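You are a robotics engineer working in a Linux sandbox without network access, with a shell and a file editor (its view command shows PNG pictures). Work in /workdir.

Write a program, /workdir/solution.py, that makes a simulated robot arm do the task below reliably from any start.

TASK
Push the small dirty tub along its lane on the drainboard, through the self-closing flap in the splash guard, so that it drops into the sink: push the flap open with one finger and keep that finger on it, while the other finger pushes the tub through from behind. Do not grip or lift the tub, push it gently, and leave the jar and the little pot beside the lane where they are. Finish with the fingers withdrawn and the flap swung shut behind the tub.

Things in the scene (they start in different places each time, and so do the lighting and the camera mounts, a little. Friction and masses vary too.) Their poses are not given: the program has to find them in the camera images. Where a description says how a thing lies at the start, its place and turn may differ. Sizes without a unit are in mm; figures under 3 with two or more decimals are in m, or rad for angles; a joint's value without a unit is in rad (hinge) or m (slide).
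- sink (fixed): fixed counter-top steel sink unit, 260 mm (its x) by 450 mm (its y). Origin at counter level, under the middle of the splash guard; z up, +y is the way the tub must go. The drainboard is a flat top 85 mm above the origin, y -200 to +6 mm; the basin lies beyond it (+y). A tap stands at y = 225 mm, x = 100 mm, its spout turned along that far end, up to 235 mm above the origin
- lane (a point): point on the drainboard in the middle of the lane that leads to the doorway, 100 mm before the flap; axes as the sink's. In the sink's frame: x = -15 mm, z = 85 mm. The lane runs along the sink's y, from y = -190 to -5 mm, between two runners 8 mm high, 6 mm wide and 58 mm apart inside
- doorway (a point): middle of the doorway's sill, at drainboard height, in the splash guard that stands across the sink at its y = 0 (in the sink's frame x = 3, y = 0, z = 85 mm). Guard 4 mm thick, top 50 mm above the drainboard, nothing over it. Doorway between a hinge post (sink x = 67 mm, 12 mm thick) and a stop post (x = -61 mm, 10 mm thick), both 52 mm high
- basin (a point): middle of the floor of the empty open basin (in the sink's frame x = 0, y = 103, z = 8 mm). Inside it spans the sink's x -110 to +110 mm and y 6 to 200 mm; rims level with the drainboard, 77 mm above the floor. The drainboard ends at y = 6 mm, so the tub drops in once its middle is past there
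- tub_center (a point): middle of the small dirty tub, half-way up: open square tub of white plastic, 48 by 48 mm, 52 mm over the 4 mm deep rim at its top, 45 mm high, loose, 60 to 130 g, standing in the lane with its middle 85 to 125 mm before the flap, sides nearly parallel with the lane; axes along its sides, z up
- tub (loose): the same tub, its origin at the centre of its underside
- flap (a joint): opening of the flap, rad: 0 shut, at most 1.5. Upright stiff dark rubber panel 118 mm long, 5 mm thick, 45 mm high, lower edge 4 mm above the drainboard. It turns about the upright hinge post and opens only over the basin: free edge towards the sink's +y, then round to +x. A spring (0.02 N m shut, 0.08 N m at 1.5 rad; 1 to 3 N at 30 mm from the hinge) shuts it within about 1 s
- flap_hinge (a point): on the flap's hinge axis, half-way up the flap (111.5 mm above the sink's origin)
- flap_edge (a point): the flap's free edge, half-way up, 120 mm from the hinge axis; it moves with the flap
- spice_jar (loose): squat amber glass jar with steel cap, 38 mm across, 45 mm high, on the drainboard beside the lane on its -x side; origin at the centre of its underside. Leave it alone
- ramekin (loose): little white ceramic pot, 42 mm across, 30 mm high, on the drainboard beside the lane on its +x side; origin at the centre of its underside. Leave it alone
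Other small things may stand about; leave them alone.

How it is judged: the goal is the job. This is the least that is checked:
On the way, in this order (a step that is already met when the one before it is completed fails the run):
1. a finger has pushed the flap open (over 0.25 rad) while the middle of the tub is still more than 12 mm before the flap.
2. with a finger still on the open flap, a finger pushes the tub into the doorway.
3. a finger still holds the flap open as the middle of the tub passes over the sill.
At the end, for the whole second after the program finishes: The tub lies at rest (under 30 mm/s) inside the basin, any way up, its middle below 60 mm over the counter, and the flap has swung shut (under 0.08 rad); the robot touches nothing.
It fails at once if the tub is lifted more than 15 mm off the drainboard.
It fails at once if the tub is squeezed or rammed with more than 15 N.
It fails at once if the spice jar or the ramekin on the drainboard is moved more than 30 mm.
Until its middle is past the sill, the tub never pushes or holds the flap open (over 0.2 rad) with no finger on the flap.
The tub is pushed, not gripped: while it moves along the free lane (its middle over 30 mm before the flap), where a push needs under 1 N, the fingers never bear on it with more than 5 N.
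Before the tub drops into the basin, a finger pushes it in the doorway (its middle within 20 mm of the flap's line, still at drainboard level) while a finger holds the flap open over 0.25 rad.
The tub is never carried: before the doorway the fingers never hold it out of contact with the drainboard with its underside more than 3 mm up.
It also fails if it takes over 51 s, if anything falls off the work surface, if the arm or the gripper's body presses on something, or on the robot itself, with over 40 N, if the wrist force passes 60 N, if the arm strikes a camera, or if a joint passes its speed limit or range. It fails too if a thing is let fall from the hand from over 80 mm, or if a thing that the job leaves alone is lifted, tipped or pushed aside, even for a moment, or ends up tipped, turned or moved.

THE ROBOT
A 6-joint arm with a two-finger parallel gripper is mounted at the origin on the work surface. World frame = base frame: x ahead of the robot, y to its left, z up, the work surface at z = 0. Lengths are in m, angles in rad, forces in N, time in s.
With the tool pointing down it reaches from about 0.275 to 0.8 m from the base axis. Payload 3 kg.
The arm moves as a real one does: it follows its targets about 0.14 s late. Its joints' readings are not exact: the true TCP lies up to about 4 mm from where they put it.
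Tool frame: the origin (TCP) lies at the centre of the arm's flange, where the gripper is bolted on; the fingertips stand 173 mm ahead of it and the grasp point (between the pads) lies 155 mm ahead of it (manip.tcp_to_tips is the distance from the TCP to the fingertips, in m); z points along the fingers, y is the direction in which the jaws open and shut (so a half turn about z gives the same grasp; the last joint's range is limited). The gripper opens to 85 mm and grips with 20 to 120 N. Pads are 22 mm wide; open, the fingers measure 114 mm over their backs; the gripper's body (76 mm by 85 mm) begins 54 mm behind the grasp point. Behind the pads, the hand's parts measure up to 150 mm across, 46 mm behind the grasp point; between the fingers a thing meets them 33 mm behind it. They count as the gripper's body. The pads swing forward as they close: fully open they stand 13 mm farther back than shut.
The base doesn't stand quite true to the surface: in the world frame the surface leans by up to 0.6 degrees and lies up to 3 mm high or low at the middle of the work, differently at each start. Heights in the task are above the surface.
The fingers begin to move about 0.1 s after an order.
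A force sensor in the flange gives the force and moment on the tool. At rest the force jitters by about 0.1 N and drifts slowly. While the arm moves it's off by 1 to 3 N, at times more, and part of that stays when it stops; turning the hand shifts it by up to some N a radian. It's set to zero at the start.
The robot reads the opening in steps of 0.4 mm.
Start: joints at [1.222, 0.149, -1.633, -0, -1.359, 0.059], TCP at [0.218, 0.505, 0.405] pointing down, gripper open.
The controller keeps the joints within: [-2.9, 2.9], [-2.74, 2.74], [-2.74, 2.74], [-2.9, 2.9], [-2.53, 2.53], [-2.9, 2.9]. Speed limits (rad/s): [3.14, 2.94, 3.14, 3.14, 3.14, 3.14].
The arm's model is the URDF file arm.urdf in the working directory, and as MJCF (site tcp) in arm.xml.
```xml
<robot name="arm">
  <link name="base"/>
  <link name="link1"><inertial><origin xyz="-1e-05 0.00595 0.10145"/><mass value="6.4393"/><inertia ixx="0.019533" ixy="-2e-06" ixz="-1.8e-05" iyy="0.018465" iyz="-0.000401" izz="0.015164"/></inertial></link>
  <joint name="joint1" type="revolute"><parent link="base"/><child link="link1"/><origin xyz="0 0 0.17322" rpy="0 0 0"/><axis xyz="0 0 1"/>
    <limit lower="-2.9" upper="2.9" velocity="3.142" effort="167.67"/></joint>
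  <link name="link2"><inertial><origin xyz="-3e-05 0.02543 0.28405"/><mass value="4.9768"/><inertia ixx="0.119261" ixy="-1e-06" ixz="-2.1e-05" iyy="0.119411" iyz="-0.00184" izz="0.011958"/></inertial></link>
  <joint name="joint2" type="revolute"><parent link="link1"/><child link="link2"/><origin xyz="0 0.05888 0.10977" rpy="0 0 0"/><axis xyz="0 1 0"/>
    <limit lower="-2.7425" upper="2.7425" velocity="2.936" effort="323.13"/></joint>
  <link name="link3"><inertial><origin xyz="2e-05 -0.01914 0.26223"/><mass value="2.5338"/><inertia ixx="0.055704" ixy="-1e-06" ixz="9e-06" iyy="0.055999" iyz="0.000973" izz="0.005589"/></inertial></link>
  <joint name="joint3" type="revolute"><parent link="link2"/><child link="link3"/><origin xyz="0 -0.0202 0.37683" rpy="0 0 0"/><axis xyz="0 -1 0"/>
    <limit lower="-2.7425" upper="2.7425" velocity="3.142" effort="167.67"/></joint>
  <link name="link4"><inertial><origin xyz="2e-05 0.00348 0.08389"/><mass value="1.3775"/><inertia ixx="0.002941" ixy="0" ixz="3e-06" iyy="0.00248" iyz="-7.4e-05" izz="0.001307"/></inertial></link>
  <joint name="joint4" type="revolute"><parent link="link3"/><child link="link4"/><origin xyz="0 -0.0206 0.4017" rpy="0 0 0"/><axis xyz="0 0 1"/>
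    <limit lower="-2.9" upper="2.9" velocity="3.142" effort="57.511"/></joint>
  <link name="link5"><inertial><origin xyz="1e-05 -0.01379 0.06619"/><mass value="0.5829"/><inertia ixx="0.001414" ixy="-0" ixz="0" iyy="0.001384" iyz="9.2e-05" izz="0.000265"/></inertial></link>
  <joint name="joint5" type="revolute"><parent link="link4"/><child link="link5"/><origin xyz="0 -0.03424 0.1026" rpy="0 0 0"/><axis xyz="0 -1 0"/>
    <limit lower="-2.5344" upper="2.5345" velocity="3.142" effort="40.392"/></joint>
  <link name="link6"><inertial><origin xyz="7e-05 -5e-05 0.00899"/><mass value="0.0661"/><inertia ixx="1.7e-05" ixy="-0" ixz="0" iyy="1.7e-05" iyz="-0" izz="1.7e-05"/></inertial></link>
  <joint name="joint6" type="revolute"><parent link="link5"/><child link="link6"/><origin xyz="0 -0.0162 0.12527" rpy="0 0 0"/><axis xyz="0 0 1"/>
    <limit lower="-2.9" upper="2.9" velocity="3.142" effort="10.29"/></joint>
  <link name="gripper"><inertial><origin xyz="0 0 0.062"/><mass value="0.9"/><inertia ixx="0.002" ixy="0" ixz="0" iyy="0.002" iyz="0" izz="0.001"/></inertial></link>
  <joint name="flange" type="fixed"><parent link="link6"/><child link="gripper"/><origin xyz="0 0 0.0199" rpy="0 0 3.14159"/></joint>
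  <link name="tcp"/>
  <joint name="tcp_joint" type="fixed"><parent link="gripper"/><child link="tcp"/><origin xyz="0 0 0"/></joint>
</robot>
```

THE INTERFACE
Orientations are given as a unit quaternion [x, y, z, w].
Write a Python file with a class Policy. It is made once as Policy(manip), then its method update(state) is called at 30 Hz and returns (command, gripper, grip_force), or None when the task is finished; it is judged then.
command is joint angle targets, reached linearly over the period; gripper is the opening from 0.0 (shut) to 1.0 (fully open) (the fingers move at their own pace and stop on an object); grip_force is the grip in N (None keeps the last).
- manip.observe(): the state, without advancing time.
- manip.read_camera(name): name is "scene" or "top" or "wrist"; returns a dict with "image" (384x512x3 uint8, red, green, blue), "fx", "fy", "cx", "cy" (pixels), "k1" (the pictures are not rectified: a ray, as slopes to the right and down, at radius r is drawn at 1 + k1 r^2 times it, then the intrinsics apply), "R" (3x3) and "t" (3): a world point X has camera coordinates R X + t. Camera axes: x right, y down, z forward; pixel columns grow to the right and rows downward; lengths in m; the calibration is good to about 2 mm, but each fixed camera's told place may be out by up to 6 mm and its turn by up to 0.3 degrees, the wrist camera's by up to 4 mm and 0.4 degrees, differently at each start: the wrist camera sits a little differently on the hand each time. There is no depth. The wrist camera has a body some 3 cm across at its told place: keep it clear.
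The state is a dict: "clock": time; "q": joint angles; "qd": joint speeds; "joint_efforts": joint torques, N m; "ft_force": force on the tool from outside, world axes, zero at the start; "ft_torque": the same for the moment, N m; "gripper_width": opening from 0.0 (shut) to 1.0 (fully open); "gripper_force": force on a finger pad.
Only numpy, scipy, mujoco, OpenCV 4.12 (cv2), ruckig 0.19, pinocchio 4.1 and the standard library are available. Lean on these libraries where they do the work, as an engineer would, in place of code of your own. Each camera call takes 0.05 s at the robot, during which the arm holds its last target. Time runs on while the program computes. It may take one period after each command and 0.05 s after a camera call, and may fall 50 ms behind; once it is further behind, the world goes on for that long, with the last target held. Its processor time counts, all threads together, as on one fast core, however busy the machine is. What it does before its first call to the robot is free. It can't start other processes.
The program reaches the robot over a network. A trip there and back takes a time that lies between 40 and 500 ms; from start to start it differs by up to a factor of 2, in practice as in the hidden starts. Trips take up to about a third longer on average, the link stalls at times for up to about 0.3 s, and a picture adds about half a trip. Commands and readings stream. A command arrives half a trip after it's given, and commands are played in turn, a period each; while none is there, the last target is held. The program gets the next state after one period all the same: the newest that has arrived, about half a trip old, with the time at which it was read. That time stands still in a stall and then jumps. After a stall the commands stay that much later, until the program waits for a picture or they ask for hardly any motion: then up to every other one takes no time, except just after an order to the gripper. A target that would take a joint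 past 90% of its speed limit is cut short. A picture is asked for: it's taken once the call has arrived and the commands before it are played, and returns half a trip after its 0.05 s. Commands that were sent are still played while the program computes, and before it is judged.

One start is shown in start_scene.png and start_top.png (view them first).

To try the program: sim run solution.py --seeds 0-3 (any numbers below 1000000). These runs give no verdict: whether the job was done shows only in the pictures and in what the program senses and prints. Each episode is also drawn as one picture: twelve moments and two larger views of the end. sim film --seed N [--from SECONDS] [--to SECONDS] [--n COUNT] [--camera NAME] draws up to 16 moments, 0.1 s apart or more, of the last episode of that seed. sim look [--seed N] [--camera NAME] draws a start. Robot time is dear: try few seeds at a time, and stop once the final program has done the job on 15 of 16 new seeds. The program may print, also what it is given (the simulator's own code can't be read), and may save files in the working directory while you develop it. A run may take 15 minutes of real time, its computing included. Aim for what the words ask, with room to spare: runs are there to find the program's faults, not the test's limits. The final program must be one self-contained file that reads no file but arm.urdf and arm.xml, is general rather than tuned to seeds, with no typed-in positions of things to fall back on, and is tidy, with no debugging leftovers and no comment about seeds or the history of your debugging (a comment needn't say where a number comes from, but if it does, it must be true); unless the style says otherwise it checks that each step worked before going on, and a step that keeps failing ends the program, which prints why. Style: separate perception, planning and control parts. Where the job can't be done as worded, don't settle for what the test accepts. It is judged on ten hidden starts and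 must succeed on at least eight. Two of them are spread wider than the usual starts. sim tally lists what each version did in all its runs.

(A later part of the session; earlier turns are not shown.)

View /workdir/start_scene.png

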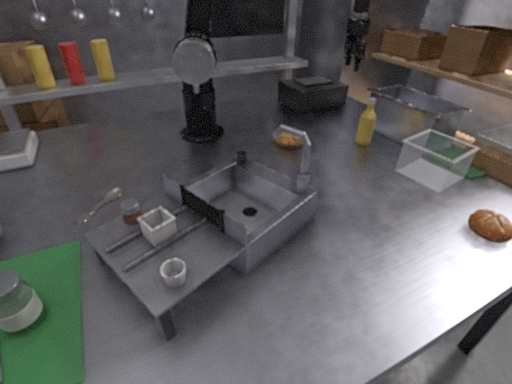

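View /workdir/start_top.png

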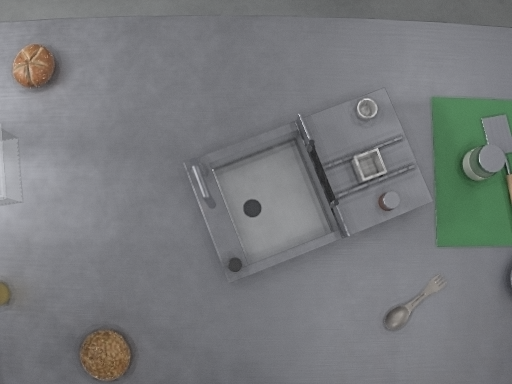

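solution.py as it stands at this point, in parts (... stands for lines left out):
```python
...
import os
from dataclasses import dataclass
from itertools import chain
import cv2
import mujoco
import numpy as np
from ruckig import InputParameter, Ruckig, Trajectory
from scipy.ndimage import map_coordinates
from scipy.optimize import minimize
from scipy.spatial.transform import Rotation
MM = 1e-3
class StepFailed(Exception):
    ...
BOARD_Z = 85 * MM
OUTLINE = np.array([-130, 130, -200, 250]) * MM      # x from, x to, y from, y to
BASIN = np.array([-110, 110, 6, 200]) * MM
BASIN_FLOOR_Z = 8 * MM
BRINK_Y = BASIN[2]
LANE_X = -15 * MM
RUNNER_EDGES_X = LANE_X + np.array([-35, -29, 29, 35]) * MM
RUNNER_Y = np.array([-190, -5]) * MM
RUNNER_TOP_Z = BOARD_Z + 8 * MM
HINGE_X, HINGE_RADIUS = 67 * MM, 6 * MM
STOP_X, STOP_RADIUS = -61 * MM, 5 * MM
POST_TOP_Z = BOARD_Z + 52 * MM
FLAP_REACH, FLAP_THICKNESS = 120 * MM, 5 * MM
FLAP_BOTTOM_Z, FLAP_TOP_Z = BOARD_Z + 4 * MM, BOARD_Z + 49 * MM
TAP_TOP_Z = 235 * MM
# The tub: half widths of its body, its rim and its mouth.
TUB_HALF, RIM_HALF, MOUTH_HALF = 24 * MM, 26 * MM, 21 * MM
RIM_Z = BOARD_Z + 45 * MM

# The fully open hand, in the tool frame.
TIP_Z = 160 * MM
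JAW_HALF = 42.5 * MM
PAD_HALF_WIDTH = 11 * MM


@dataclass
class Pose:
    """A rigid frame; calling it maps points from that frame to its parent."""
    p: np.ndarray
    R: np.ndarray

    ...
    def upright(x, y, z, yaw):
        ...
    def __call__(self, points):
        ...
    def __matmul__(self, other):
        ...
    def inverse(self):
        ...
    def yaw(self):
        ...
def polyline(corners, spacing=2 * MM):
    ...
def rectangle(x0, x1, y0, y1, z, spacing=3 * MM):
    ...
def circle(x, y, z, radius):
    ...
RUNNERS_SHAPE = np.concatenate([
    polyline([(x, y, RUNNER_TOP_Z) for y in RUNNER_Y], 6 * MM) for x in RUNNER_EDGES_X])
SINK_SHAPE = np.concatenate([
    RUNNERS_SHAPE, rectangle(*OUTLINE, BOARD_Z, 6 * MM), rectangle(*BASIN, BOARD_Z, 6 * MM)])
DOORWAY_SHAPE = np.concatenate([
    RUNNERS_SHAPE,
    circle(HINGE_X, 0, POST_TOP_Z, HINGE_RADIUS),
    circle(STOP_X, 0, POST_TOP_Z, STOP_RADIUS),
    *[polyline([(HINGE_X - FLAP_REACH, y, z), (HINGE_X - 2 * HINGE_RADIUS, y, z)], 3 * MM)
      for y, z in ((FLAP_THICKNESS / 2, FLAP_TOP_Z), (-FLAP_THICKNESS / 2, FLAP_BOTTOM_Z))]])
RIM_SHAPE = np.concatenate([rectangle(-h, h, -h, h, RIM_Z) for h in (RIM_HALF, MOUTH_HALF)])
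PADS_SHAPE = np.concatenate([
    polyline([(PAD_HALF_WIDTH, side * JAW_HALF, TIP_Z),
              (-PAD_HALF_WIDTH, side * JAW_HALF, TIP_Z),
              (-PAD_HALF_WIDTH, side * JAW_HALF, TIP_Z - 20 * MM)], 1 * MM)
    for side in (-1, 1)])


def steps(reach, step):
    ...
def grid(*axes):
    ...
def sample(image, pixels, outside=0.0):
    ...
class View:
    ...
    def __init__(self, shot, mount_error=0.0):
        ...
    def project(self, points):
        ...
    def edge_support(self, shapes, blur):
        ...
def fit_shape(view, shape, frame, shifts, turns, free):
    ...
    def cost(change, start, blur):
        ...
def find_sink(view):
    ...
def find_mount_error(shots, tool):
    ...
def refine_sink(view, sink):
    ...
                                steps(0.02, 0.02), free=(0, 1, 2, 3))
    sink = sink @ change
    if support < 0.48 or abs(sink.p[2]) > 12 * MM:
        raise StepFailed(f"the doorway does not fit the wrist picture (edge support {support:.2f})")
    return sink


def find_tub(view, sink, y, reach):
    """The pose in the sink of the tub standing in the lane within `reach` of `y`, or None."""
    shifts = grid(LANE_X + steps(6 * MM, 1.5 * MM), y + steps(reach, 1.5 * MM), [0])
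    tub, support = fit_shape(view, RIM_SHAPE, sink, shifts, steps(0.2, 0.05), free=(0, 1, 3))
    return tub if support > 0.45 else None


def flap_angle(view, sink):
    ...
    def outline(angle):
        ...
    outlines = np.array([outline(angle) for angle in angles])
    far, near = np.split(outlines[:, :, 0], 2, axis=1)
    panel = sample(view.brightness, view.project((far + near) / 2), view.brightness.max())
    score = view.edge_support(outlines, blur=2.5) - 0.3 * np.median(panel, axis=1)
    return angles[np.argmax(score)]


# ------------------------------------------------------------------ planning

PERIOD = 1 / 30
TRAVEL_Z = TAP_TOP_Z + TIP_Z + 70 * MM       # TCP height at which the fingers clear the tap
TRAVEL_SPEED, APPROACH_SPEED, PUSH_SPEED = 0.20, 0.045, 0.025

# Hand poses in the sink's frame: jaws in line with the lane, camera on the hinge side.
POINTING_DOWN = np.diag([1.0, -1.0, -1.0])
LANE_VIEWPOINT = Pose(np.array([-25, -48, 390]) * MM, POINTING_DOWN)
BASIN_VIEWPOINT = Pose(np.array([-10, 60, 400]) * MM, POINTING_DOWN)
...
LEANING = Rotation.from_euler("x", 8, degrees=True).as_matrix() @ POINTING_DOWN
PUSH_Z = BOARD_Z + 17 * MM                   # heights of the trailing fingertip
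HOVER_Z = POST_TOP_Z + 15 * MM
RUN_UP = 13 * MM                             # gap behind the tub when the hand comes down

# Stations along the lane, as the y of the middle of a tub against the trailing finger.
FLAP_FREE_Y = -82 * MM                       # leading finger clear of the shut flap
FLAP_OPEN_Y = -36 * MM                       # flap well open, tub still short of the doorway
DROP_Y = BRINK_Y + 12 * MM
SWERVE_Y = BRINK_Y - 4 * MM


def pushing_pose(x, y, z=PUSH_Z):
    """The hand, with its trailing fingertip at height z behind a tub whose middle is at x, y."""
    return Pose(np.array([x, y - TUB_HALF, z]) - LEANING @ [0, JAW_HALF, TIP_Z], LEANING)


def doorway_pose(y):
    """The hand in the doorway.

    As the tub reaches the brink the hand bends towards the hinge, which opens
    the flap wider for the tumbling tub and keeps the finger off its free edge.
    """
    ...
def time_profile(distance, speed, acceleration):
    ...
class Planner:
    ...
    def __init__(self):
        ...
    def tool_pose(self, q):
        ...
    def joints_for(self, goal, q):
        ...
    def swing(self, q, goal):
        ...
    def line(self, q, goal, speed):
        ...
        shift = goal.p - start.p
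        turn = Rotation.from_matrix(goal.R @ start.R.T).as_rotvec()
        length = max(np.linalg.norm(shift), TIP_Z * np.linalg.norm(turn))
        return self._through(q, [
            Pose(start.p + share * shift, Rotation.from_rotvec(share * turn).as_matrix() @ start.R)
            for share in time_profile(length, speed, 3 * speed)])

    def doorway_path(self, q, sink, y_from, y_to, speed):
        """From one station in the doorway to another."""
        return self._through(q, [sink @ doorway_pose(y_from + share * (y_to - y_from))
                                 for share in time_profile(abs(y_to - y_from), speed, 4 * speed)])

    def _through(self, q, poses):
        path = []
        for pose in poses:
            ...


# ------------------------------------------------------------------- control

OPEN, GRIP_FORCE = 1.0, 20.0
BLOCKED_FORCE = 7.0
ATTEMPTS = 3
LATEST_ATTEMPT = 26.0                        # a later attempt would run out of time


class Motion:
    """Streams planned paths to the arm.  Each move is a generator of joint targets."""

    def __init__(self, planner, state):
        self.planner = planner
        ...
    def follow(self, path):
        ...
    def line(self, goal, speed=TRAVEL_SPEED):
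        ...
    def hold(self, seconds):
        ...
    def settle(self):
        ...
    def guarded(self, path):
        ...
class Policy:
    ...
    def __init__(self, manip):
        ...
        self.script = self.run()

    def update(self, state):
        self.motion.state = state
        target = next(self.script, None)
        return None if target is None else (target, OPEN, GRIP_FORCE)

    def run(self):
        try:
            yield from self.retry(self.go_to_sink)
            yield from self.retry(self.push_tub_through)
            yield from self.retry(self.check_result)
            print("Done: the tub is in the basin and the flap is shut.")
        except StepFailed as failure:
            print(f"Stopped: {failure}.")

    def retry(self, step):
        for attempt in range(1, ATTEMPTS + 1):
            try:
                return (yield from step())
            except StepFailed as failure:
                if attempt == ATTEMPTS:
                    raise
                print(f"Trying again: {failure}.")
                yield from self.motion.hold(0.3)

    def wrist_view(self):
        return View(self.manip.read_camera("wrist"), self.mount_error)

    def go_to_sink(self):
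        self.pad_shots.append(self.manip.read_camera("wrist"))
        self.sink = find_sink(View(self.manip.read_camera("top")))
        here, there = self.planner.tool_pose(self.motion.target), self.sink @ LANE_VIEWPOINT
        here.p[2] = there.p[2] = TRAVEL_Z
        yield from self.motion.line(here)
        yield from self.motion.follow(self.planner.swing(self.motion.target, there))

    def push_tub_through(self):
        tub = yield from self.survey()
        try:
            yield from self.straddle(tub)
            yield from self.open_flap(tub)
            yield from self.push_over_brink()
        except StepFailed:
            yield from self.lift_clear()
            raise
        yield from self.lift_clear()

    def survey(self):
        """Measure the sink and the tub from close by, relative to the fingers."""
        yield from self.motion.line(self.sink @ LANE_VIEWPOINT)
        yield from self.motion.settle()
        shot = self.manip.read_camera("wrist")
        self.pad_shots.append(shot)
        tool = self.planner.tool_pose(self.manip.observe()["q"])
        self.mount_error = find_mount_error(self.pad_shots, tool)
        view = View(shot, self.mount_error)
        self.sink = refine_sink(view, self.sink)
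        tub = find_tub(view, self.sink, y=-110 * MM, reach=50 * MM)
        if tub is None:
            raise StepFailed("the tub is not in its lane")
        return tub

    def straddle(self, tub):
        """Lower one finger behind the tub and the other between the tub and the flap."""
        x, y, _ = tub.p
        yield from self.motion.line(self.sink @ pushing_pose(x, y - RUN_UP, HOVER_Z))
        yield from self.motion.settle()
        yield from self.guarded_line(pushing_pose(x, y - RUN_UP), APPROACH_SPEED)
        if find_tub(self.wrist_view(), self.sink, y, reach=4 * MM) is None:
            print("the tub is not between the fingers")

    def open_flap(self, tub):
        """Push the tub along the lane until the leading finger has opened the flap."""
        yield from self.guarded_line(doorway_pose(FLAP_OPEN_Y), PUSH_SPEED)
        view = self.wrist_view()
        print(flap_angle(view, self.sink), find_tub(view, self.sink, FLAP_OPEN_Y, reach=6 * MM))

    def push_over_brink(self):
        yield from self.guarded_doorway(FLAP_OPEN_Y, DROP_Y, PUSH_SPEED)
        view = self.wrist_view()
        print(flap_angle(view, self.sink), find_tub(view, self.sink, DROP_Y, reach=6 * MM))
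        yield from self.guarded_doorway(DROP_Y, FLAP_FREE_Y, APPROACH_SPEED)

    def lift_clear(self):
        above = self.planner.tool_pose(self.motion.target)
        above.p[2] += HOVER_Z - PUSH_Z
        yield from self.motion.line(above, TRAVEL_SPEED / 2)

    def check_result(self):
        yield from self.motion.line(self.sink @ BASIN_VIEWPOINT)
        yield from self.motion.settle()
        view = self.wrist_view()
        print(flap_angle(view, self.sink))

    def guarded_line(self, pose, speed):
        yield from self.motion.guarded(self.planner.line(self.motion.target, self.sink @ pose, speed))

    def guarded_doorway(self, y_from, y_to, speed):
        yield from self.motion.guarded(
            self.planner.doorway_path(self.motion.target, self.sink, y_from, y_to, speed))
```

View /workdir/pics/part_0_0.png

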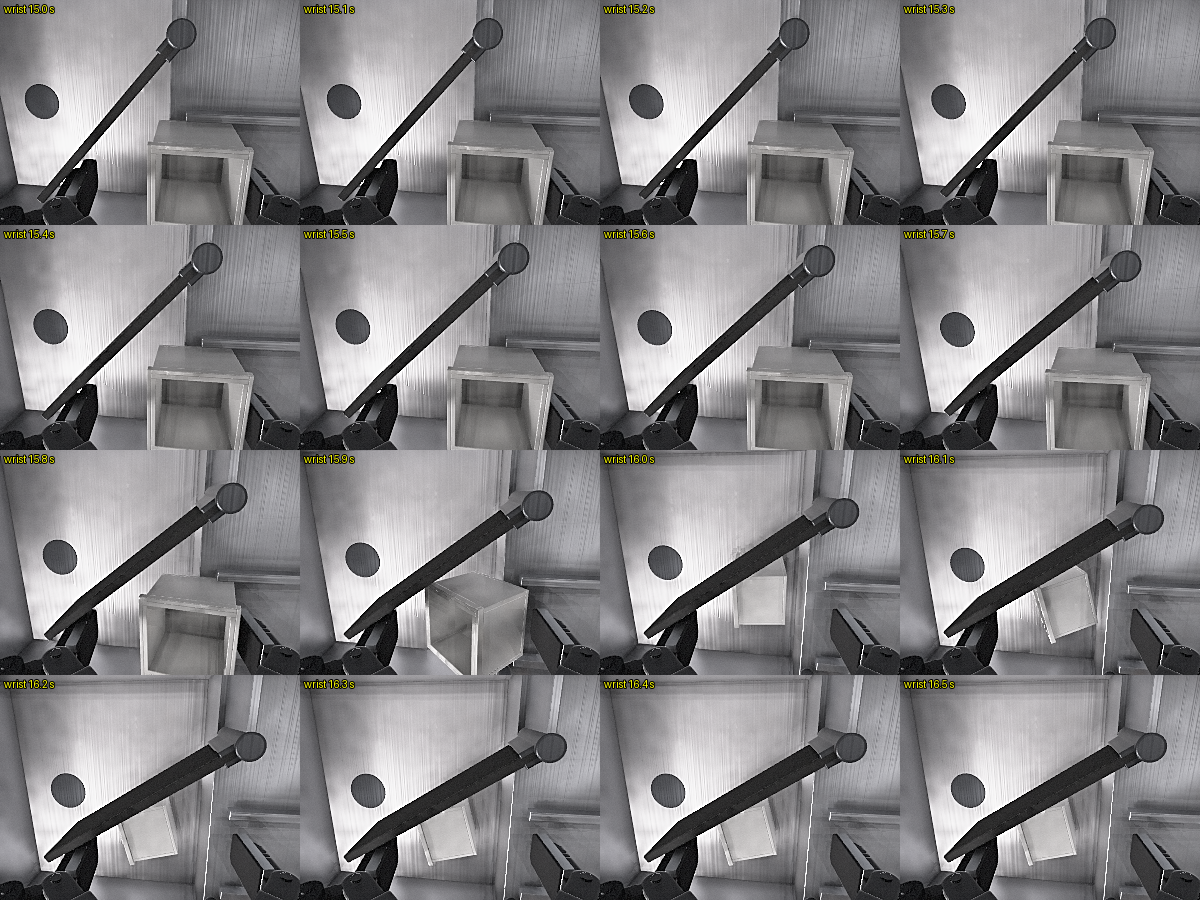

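```bash
cd /workdir; python3 - <<'E'
s=open('solution.py').read()
def between(a,b,new):
    global s
    i=s.index(a); j=s.index(b,i) if b else len(s); s=s[:i]+new+s[j:]
s=s.replace('''PADS_SHAPE = np''','''# From between the fingers the rim's -x side is out of the picture and the +x wall is in it.
CLOSE_TUB_SHAPE = np.concatenate([
    *[polyline([(0, -h, RIM_Z), (h, -h, RIM_Z), (h, h, RIM_Z), (0, h, RIM_Z)])
      for h in (RIM_HALF, MOUTH_HALF)],
    polyline([(TUB_HALF, -TUB_HALF, RIM_Z), (TUB_HALF, -TUB_HALF, BOARD_Z),
              (TUB_HALF, TUB_HALF, BOARD_Z), (TUB_HALF, TUB_HALF, RIM_Z)], 3 * MM)])
# The uppermost face of the fallen tub, which is nearly a cube.
FALLEN_TUB_SHAPE = rectangle(*np.array([-1, 1, -1, 1]) * TUB_HALF, BASIN_FLOOR_Z + 2 * TUB_HALF)
PADS_SHAPE = np''')
between('def find_tub(','# ------------------------------------------------------------------ planning','''def find_tub(view, sink):
    """The tub's pose in the sink, from a wrist picture of the whole lane."""
    shifts = grid(LANE_X + steps(6 * MM, 1.5 * MM), np.arange(-160, -60, 1.5) * MM, [0])
    tub, support = fit_shape(view, RIM_SHAPE, sink, shifts, steps(0.2, 0.05), free=(0, 1, 3))
    if support < 0.42:
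        raise StepFailed(f"the tub is not in its lane (edge support {support:.2f})")
    return tub


def tub_stands_at(view, sink, y):
    """Whether the tub stands upright between the lowered fingers, its middle near `y`."""
    shifts = grid(LANE_X + steps(6 * MM, MM), y + steps(6 * MM, MM), [0])
    _, support = fit_shape(view, CLOSE_TUB_SHAPE, sink, shifts, steps(0.15, 0.05), free=(0, 1, 2, 3))
    return support > 0.3


def tub_lies_in_basin(view, sink):
    shifts = grid(LANE_X + steps(60 * MM, 3 * MM),
                  np.arange(BASIN[2] + TUB_HALF, BASIN[3] - TUB_HALF, 3 * MM), [0])
    _, support = fit_shape(view, FALLEN_TUB_SHAPE, sink, shifts, steps(np.pi / 4, 0.13),
                           free=(0, 1, 2, 3))
    return support > 0.5


def flap_angle(view, sink):
    """How far the flap stands open, from its two upper edges and the lower one in view."""
    def outline(angle):
        flap = sink @ Pose.upright(HINGE_X, 0, 0, -angle)
        near = np.copysign(FLAP_THICKNESS / 2, flap.inverse()(view.eye)[1])
        return flap(np.concatenate([
            polyline([(-2 * HINGE_RADIUS, y, z), (-FLAP_REACH, y, z)])
            for y, z in ((-near, FLAP_TOP_Z), (near, FLAP_TOP_Z), (near, FLAP_BOTTOM_Z))]))

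    angles = np.arange(-0.05, 1.5, 0.005)
    support = view.edge_support(np.array([outline(angle) for angle in angles]), blur=1.8)
    return angles[np.argmax(support)]


''')
s=s.replace("LATEST_ATTEMPT = 26.0                        # a later attempt would run out of time\n","FLAP_OPEN, FLAP_SHUT = 0.3, 0.06\n")
s=s.replace('''sink, y_from, y_to, speed):
        """From one station in the doorway to another."""
''','''sink, y_to, speed):
        """From the present station in the doorway to another."""
        y_from = (sink.inverse() @ self.tool_pose(q))(TRAILING_TIP)[1] + TUB_HALF
''')
s=s.replace("LEANING @ [0, JAW_HALF, TIP_Z]","LEANING @ TRAILING_TIP").replace("PAD_HALF_WIDTH = 11 * MM\n","PAD_HALF_WIDTH = 11 * MM\nTRAILING_TIP = np.array([0, JAW_HALF, TIP_Z])\n")
between('    def run(self):',None,'''    def run(self):
        try:
            for step in (self.go_to_sink, self.straddle_tub, self.open_flap,
                         self.push_over_brink, self.ease_flap_shut, self.check_result):
                yield from self.retry(step)
            print("Done: the tub is in the basin and the flap is shut.")
        except StepFailed as failure:
            print(f"Stopped: {failure}.")
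            yield from self.lift_clear()

    def retry(self, step):
        """Run a step until it works; it is told how often it has failed so far."""
        for failures in range(ATTEMPTS - 1):
            try:
                return (yield from step(failures))
            except StepFailed as failure:
                print(f"Trying again: {failure}.")
                yield from self.motion.hold(0.3)
        yield from step(ATTEMPTS - 1)

    def go_to_sink(self, _failures):
        self.pad_shots.append(self.manip.read_camera("wrist"))
        self.sink = find_sink(View(self.manip.read_camera("top")))
        here, there = self.planner.tool_pose(self.motion.target), self.sink @ LANE_VIEWPOINT
        here.p[2] = there.p[2] = TRAVEL_Z
        yield from self.motion.line(here)
        yield from self.motion.follow(self.planner.swing(self.motion.target, there))

    def straddle_tub(self, failures):
        """Lower one finger behind the tub and the other between the tub and the flap."""
        yield from self.lift_clear()
        tub = yield from self.survey(varied(LANE_VIEWPOINT, failures))
        x, y, _ = tub.p
        start_y = min(y - RUN_UP, FLAP_FREE_Y)
        yield from self.motion.line(self.sink @ pushing_pose(x, start_y, HOVER_Z))
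        yield from self.motion.settle()
        yield from self.guarded_line(pushing_pose(x, start_y), APPROACH_SPEED)
        if not tub_stands_at(self.wrist_view(), self.sink, y):
            raise StepFailed("the tub is not between the fingers")

    def open_flap(self, failures):
        """Push the tub along the lane until the leading finger has opened the flap."""
        y = FLAP_OPEN_Y + failures * NUDGE
        yield from self.guarded_line(doorway_pose(y), PUSH_SPEED)
        view = self.wrist_view()
        angle = flap_angle(view, self.sink)
        if angle < FLAP_OPEN:
            raise StepFailed(f"the finger has not opened the flap ({angle:.2f} rad)")
        if not tub_stands_at(view, self.sink, y):
            raise StepFailed("the tub has not come along the lane with the finger")

    def push_over_brink(self, failures):
        yield from self.guarded_doorway(DROP_Y + failures * NUDGE, PUSH_SPEED)
        yield from self.motion.hold(0.3)
        if not tub_has_dropped(self.wrist_view(), self.sink):
            raise StepFailed("the tub has not dropped off the drainboard")

    def ease_flap_shut(self, _failures):
        """Back out along the empty lane, so that the flap follows the finger and does not slam."""
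        yield from self.guarded_doorway(FLAP_FREE_Y, APPROACH_SPEED)
        yield from self.lift_clear()

    def check_result(self, failures):
        yield from self.motion.line(self.sink @ varied(BASIN_VIEWPOINT, failures))
        yield from self.motion.settle()
        view = self.wrist_view()
        angle = flap_angle(view, self.sink)
        if angle > FLAP_SHUT:
            raise StepFailed(f"the flap has not shut ({angle:.2f} rad)")
        if not tub_lies_in_basin(view, self.sink):
            raise StepFailed("the tub is not to be seen in the basin")

    def survey(self, viewpoint):
        """Measure the sink and the tub from close by, relative to the fingers."""
        yield from self.motion.line(self.sink @ viewpoint)
        yield from self.motion.settle()
        shot = self.manip.read_camera("wrist")
        self.pad_shots.append(shot)
        tool = self.planner.tool_pose(self.manip.observe()["q"])
        self.mount_error = find_mount_error(self.pad_shots, tool)
        view = View(shot, self.mount_error)
        self.sink = refine_sink(view, self.sink)
        return find_tub(view, self.sink)

    def lift_clear(self):
        """Raise the fingers straight up above the guard, if they are below its top."""
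        above = self.planner.tool_pose(self.motion.target)
        tip_z = above(TRAILING_TIP)[2]
        if tip_z < POST_TOP_Z:
            above.p[2] += self.sink.p[2] + HOVER_Z - tip_z
            yield from self.motion.line(above, TRAVEL_SPEED / 2)

    def wrist_view(self):
        return View(self.manip.read_camera("wrist"), self.mount_error)

    def guarded_line(self, pose, speed):
        path = self.planner.line(self.motion.target, self.sink @ pose, speed)
        yield from self.motion.guarded(path)

    def guarded_doorway(self, y, speed):
        path = self.planner.doorway_path(self.motion.target, self.sink, y, speed)
        yield from self.motion.guarded(path)
''')
s=s.replace('''def tub_lies_in_basin''','''def tub_has_dropped(view, sink):
    """Whether the brink shows between the fingers, where a tub still on it would hide it."""
    brink = polyline([(LANE_X, BRINK_Y, BOARD_Z), (LANE_X + TUB_HALF, BRINK_Y, BOARD_Z)], MM)
    shifts = grid([0], steps(2 * MM, 0.25 * MM), [0])
    return view.edge_support(sink(brink + shifts[:, None, None]), blur=0.9).max() > 0.3


def tub_lies_in_basin''')
s=s.replace('''SWERVE_Y = BRINK_Y - 4 * MM
''','''SWERVE_Y = BRINK_Y - 4 * MM
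NUDGE = 3 * MM                               # how much farther a repeated push goes


def varied(viewpoint, failures):
    """A slightly different viewpoint for each repeated look."""
    return Pose(viewpoint.p + failures * np.array([-4, -6, 12]) * MM, viewpoint.R)
''')
open('solution.py','w').write(s)
E
cat > dev/t3.py <<'E'
import sys;sys.path.insert(0,'/workdir')
import solution as S,pickle,glob,time
from solution import *
fs=S.fit_shape;L=[0]
def f(*a,**k):
    r=fs(*a,**k);L[0]=r[1];return r
S.fit_shape=f
def sc(fn,*a): fn(*a); return '%.2f'%L[0]
def br(view,sink,y):
    brink = polyline([(LANE_X, y, BOARD_Z), (LANE_X + TUB_HALF, y, BOARD_Z)], MM)
    return '%.2f'%view.edge_support(sink(brink + grid([0], steps(2 * MM, 0.25 * MM), [0])[:, None, None]), blur=0.9).max()
for n in sys.argv[1:]:
    D=pickle.load(open(n,'rb'));K=Pose(*D['sink']);V=[View(s[1],D['me']) for s in D['shots'][2:]]
    if len(V)!=5: print(n,len(V));continue
    y=find_tub(V[0],K).p[1]
    print(n[4:],'close+',sc(tub_stands_at,V[1],K,y),sc(tub_stands_at,V[2],K,-.036),'close-',sc(tub_stands_at,V[3],K,.018),'brink+',br(V[3],K,.006),'-',br(V[2],K,-.048),'basin+',sc(tub_lies_in_basin,V[4],K),'-',sc(tub_lies_in_basin,V[0],K),'flap',np.round([flap_angle(V[i],K) for i in(0,2,3,4)],3))
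E
python3 dev/t3.py dev/r_*.pkl
```

```text
r_528_-68.pkl close+ 0.55 0.54 close- 0.21 brink+ 0.83 - 0.05 basin+ 0.65 - 0.53 flap [ 0.005  0.475  1.005 -0.   ]
r_576_118.pkl close+ 0.62 0.72 close- 0.23 brink+ 0.83 - 0.02 basin+ 0.60 - 0.44 flap [0.005 0.47  1.005 0.005]
```

```bash
cd /workdir; python3 - <<'E'
s=open('solution.py').read()
i=s.index('def tub_lies_in_basin');j=s.index('def flap_angle')
s=s[:i]+'''def tub_lies_in_basin(view, sink):
    """Whether a tub-sized square, with all four of its sides, shows on the basin's floor."""
    shifts = grid(LANE_X + steps(60 * MM, 3 * MM),
                  np.arange(BASIN[2] + TUB_HALF, BASIN[3] - TUB_HALF, 3 * MM), [0])
    tub, _ = fit_shape(view, FALLEN_TUB_SHAPE, sink, shifts, steps(np.pi / 4, 0.13),
                       free=(0, 1, 2, 3))
    sizes = np.array([FALLEN_TUB_SHAPE * [k, k, 1] for k in 1 + steps(0.12, 0.02)])
    sides = np.split((sink @ tub)(sizes), 4, axis=1)
    weakest = min(view.edge_support(side, blur=0.9).max() for side in sides)
    return weakest > 0.4


'''+s[j:]
open('solution.py','w').write(s)
t=open('dev/t3.py').read()
t=t.replace("fs=S.fit_shape;","import inspect\nexec(inspect.getsource(tub_lies_in_basin).replace('return weakest > 0.4','L[0]=weakest'))\nfs=S.fit_shape;")
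open('dev/t3.py','w').write(t)
E
python3 dev/t3.py dev/r_*.pkl; cat solution.py dev/hook.py > dev/logged.py; sim run dev/logged.py --seeds 22,28,41,50,26
```

```text
r_528_-68.pkl close+ 0.55 0.54 close- 0.21 brink+ 0.83 - 0.05 basin+ 0.54 - 0.24 flap [ 0.005  0.475  1.005 -0.   ]
r_576_118.pkl close+ 0.62 0.72 close- 0.23 brink+ 0.83 - 0.02 basin+ 0.21 - 0.13 flap [0.005 0.47  1.005 0.005]
seed 22: ran (32.45 s, 4.59 s of it while the program computed)
  peaks (forces smoothed over 0.04 s; joint_speed as a share of its limit): {'wrist_N': 1.12, 'joint_speed': 0.32}
  printed:
     fit 498 [-1.4  0.9  0. ] -0.5 deg 0.50
     fit 84 [-0.7  1.5 -0.4] 0.0 deg 0.86
     fit 276 [ 1.6 -0.9 -3.9] 0.2 deg 0.75
     fit 124 [  -5.3 -147.5    0. ] 0.6 deg 0.47
     fit 139 [   0.2 -152.9   -6.8] -0.6 deg 0.40
     fit 139 [ -5.6 -27.5  -3.9] 1.1 deg 0.34
     fit 64 [-60.  156.4   3. ] -0.4 deg 0.49
    Trying again: the tub is not to be seen in the basin.
     fit 64 [-61.  155.4   5.1] -0.2 deg 0.51
    Trying again: the tub is not to be seen in the basin.
     fit 64 [-61.6 154.9   5.6] 0.0 deg 0.51
    Stopped: the tub is not to be seen in the basin.
    /workdir/dev/r_596_-56.pkl [0.2, 0.5, 5.8, 10.2, 16.4, 19.9, 25.8, 28.1, 30.2]
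seed 28: ran (26.17 s, 2.93 s of it while the program computed)
  peaks (forces smoothed over 0.04 s; joint_speed as a share of its limit): {'wrist_N': 1.13, 'joint_speed': 0.32}
  printed:
     fit 498 [2.9 0.1 0. ] 1.0 deg 0.51
     fit 84 [ 2.3 -0.9 -0.1] 0.0 deg 0.89
     fit 276 [ 4.  -7.4 -1.1] -0.6 deg 0.70
     fit 124 [ -17.1 -111.8    0. ] 2.9 deg 0.75
     fit 139 [ -17.7 -110.5    0.3] 2.8 deg 0.47
     fit 139 [-13.  -35.8   1.3] -0.5 deg 0.50
     fit 64 [-30.4  53.   -7.3] 30.6 deg 0.65
    Done: the tub is in the basin and the flap is shut.
    /workdir/dev/r_606_-5.pkl [0.2, 0.5, 5.7, 10.0, 14.6, 18.2, 24.0]
seed 41: ran (25.42 s, 2.99 s of it while the program computed)
  peaks (forces smoothed over 0.04 s; joint_speed as a share of its limit): {'wrist_N': 1.07, 'joint_speed': 0.32}
  printed:
     fit 498 [ 2.3 -0.4  0. ] 0.4 deg 0.65
     fit 84 [ 2.7  0.8 -4.4] 0.0 deg 0.87
     fit 276 [-1.6 -6.  -1.8] -0.1 deg 0.70
     fit 124 [ -13.3 -110.4    0. ] 0.7 deg 0.73
     fit 139 [ -11.6 -109.6    0.9] 0.4 deg 0.67
     fit 139 [-12.3 -35.6   0.1] -0.2 deg 0.68
     fit 64 [-24.   57.6  -7.9] 12.1 deg 0.63
    Done: the tub is in the basin and the flap is shut.
    /workdir/dev/r_542_122.pkl [0.2, 0.4, 5.3, 9.5, 14.1, 17.6, 23.3]
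seed 50: ran (24.72 s, 2.98 s of it while the program computed)
  peaks (forces smoothed over 0.04 s; joint_speed as a share of its limit): {'wrist_N': 1.09, 'joint_speed': 0.31}
  printed:
     fit 498 [-1.3 -2.2  0. ] -0.1 deg 0.53
     fit 84 [ 0.9  2.6 -2. ] 0.0 deg 0.87
     fit 276 [ 4.6 -0.6 -3.9] -0.5 deg 0.74
     fit 124 [-15.5 -98.4   0. ] 0.4 deg 0.75
     fit 139 [-15.3 -98.7  -1.8] 0.8 deg 0.47
     fit 139 [-14.  -35.9  -1.2] -0.2 deg 0.46
     fit 64 [-20.9  33.8  -8.4] 0.9 deg 0.66
    Done: the tub is in the basin and the flap is shut.
    /workdir/dev/r_556_127.pkl [0.2, 0.4, 5.3, 9.4, 13.4, 16.9, 22.6]
seed 26: ran (25.97 s, 2.95 s of it while the program computed)
  peaks (forces smoothed over 0.04 s; joint_speed as a share of its limit): {'wrist_N': 1.12, 'joint_speed': 0.32}
  printed:
     fit 498 [1.3 1.3 0. ] 0.7 deg 0.55
     fit 84 [-2.4  0.  -2.5] 0.0 deg 0.84
     fit 276 [ 4.  -6.5 -4. ] -0.4 deg 0.71
     fit 124 [ -13.6 -102.8    0. ] -2.2 deg 0.73
     fit 139 [ -11.9 -103.2    0.7] -1.6 deg 0.68
     fit 139 [-12.7 -36.    0.4] -0.4 deg 0.72
     fit 64 [-43.7  55.9 -12.6] 38.9 deg 0.56
    Done: the tub is in the basin and the flap is shut.
    /workdir/dev/r_462_-203.pkl [0.2, 0.4, 6.0, 10.2, 14.4, 18.0, 23.8]
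seed 22 drawn, picture: /workdir/pics/film_11_22.png
seed 26 drawn, picture: /workdir/pics/film_11_26.png
seed 28 drawn, picture: /workdir/pics/film_11_28.png
seed 41 drawn, picture: /workdir/pics/film_11_41.png
seed 50 drawn, picture: /workdir/pics/film_11_50.png
5 run
```

```bash
cd /workdir; python3 - <<'E'
import pickle,cv2,numpy as np
rows=[]
for f in ['596_-56','606_-5','542_122','556_127','462_-203']:
    D=pickle.load(open(f'dev/r_{f}.pkl','rb')); rows.append(np.hstack([s[1]['image'][...,::-1] for s in D['shots'][2:7]]))
cv2.imwrite('/workdir/dev/m.png',cv2.resize(np.vstack(rows),None,fx=.78,fy=.78,interpolation=cv2.INTER_AREA))
E
```

View /workdir/dev/m.png

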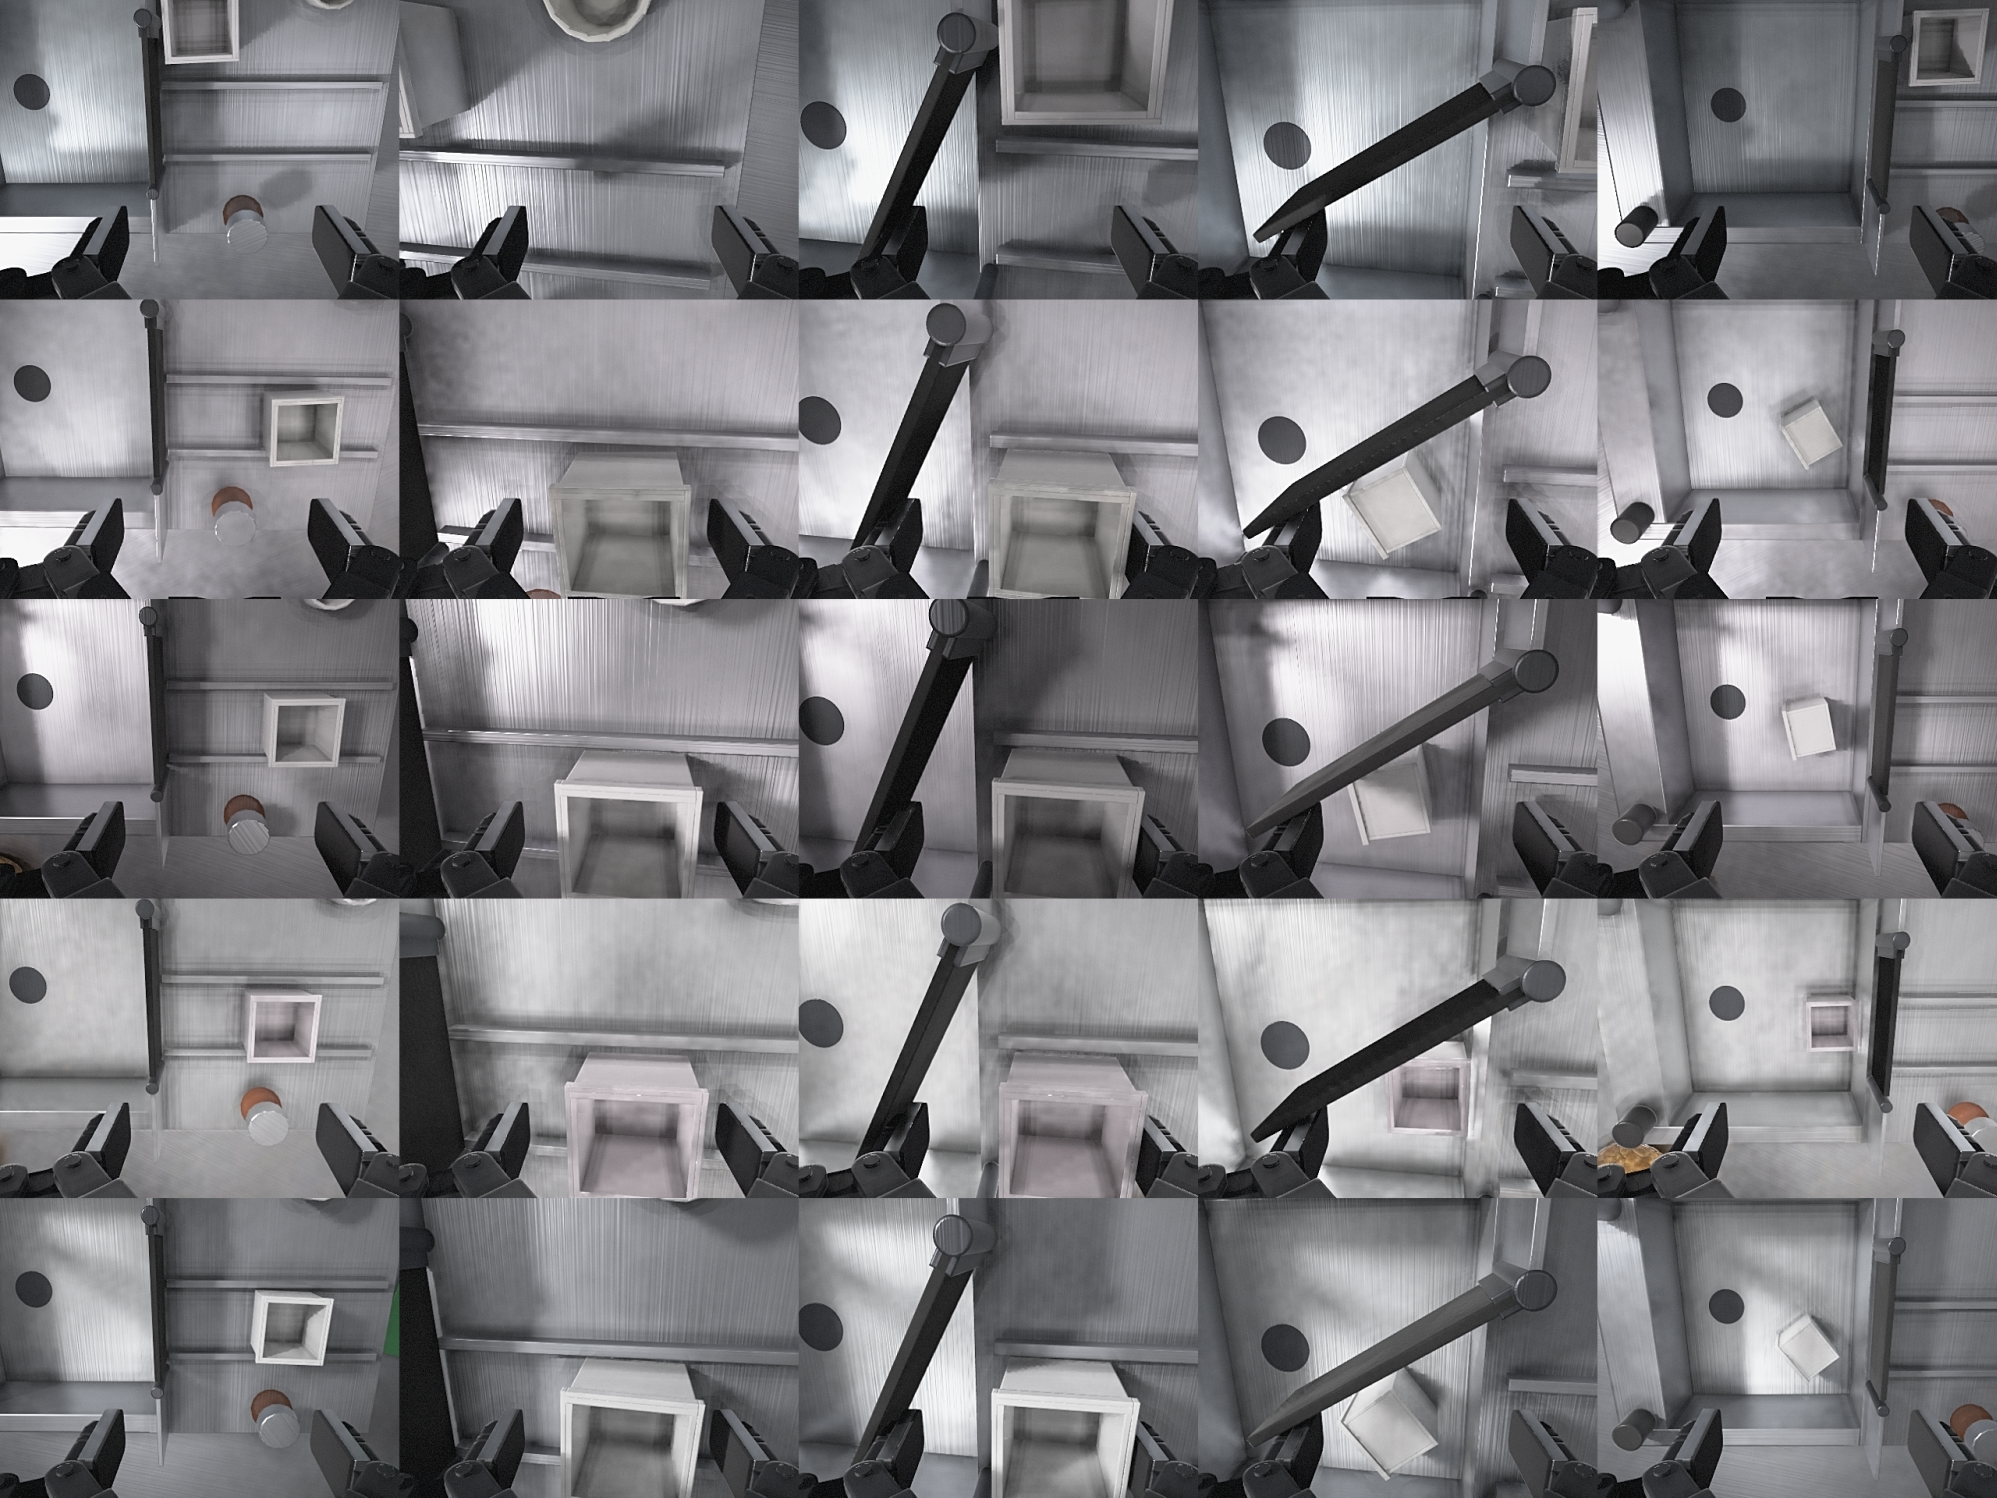

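```bash
cd /workdir; python3 - <<'E'
s=open('solution.py').read()
def between(a,b,new):
    global s
    i=s.index(a); j=s.index(b,i); s=s[:i]+new+s[j:]
between('def find_tub(','def tub_has_dropped','''def hollowness(view, tub):
    """How much brighter the rim of a tub at this world pose is than the shade inside it."""
    half = (RIM_HALF + MOUTH_HALF) / 2
    rim = rectangle(-half, half, -half, half, RIM_Z)[:, 0]
    across = steps(MOUTH_HALF - 3 * MM, 2 * MM)
    smooth = cv2.GaussianBlur(view.brightness, (0, 0), 1.5)
    on_rim, inside = (sample(smooth, view.project(tub(points)), np.nan)
                      for points in (rim, grid(across, across, [RIM_Z])))
    return np.nanpercentile(on_rim, 20) - np.nanpercentile(inside, 20)


def find_tub(view, sink):
    """The tub's pose in the sink, from a wrist picture of the whole lane."""
    shifts = grid(LANE_X + steps(6 * MM, 1.5 * MM), np.arange(-160, -60, 1.5) * MM, [0])
    tub, support = fit_shape(view, RIM_SHAPE, sink, shifts, steps(0.2, 0.05), free=(0, 1, 3))
    if support < 0.5 or hollowness(view, sink @ tub) < 0.15:
        raise StepFailed("no tub stands in the lane")
    return tub


def tub_stands_at(view, sink, y):
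    """Whether the tub stands upright between the lowered fingers, its middle near `y`."""
    shifts = grid(LANE_X + steps(6 * MM, MM), y + steps(6 * MM, MM), [0])
    tub, support = fit_shape(view, CLOSE_TUB_SHAPE, sink, shifts, steps(0.15, 0.05), free=(0, 1, 3))
    return support > 0.25 and hollowness(view, sink @ tub) > 0.1


''')
between('def tub_lies_in_basin','def flap_angle','''def tub_lies_in_basin(view, sink):
    """Whether a tub-sized block shows on the basin's floor, each side by its top or its foot."""
    shifts = grid(LANE_X + steps(60 * MM, 3 * MM),
                  np.arange(BASIN[2] + TUB_HALF, BASIN[3] - TUB_HALF, 3 * MM), [0])
    tub, _ = fit_shape(view, FALLEN_TUB_SHAPE, sink, shifts, steps(np.pi / 4, 0.13),
                       free=(0, 1, 3))
    squares = np.array([FALLEN_TUB_SHAPE * [size, size, 1] - [0, 0, depth]
                        for size in 1 + steps(0.2, 0.02) for depth in (0, 2 * TUB_HALF)])
    sides = np.split((sink @ tub)(squares), 4, axis=1)
    weakest = min(view.edge_support(side, blur=0.9).max() for side in sides)
    return weakest > 0.4


''')
open('solution.py','w').write(s)
E
cat > dev/t3.py <<'E'
import sys;sys.path.insert(0,'/workdir')
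import solution as S,pickle,inspect,re
from solution import *
fs=S.fit_shape;hs=S.hollowness;L=[0,0]
def f(*a,**k):
    r=fs(*a,**k);L[0]=r[1];L.append(r[0]);return r
def h(*a):
    L[1]=hs(*a);return L[1]
S.fit_shape=fit_shape=f;S.hollowness=h
exec(re.sub('return weakest.*','L[1]=weakest',inspect.getsource(tub_lies_in_basin)))
def sc(fn,*a):
    L[1]=np.nan
    try: fn(*a)
    except StepFailed: pass
    return '%.2f/%.2f'%tuple(L[:2])
for n in sys.argv[1:]:
    D=pickle.load(open(n,'rb'));K=Pose(*D['sink']);V=[View(s[1],D['me']) for s in D['shots'][2:]]
    a=sc(find_tub,V[0],K);y=L[-1].p[1]
    if len(V)<5: print(n,a);continue
    print(n[4:].ljust(16),a,'close',sc(tub_stands_at,V[1],K,y),sc(tub_stands_at,V[2],K,-.036),'basin',sc(tub_lies_in_basin,V[4],K),(L[-1].p*1e3).round(),'flap',np.round([flap_angle(V[i],K) for i in(0,2,3,4)],3))
E
python3 dev/t3.py dev/r_*.pkl
```

```text
r_462_-203.pkl   0.73/0.71 close 0.67/0.61 0.71/0.60 basin 0.50/0.56 [-40.  58.   0.] flap [-0.005  0.47   1.005 -0.005]
r_528_-68.pkl    0.77/0.67 close 0.54/0.35 0.55/0.42 basin 0.59/0.69 [-22.  58.   0.] flap [ 0.005  0.475  1.005 -0.   ]
r_542_122.pkl    0.73/0.58 close 0.67/0.31 0.67/0.25 basin 0.59/0.55 [-21.  56.   0.] flap [ 0.005  0.475  1.015 -0.   ]
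r_556_127.pkl    0.75/0.59 close 0.43/0.45 0.44/0.36 basin 0.62/0.59 [-19.  33.   0.] flap [-0.005  0.475  1.01  -0.   ]
r_576_118.pkl    0.68/0.72 close 0.58/0.20 0.71/0.26 basin 0.52/0.61 [-27.  47.   0.] flap [0.005 0.47  1.005 0.005]
r_596_-56.pkl    0.47/nan close 0.41/0.10 0.29/-0.06 basin 0.48/0.06 [-62. 157.   0.] flap [ 0.005  0.475  1.005 -0.005]
r_606_-5.pkl     0.75/0.63 close 0.46/0.32 0.47/0.30 basin 0.59/0.65 [-28.  53.   0.] flap [-0.     0.485  1.    -0.005]
```

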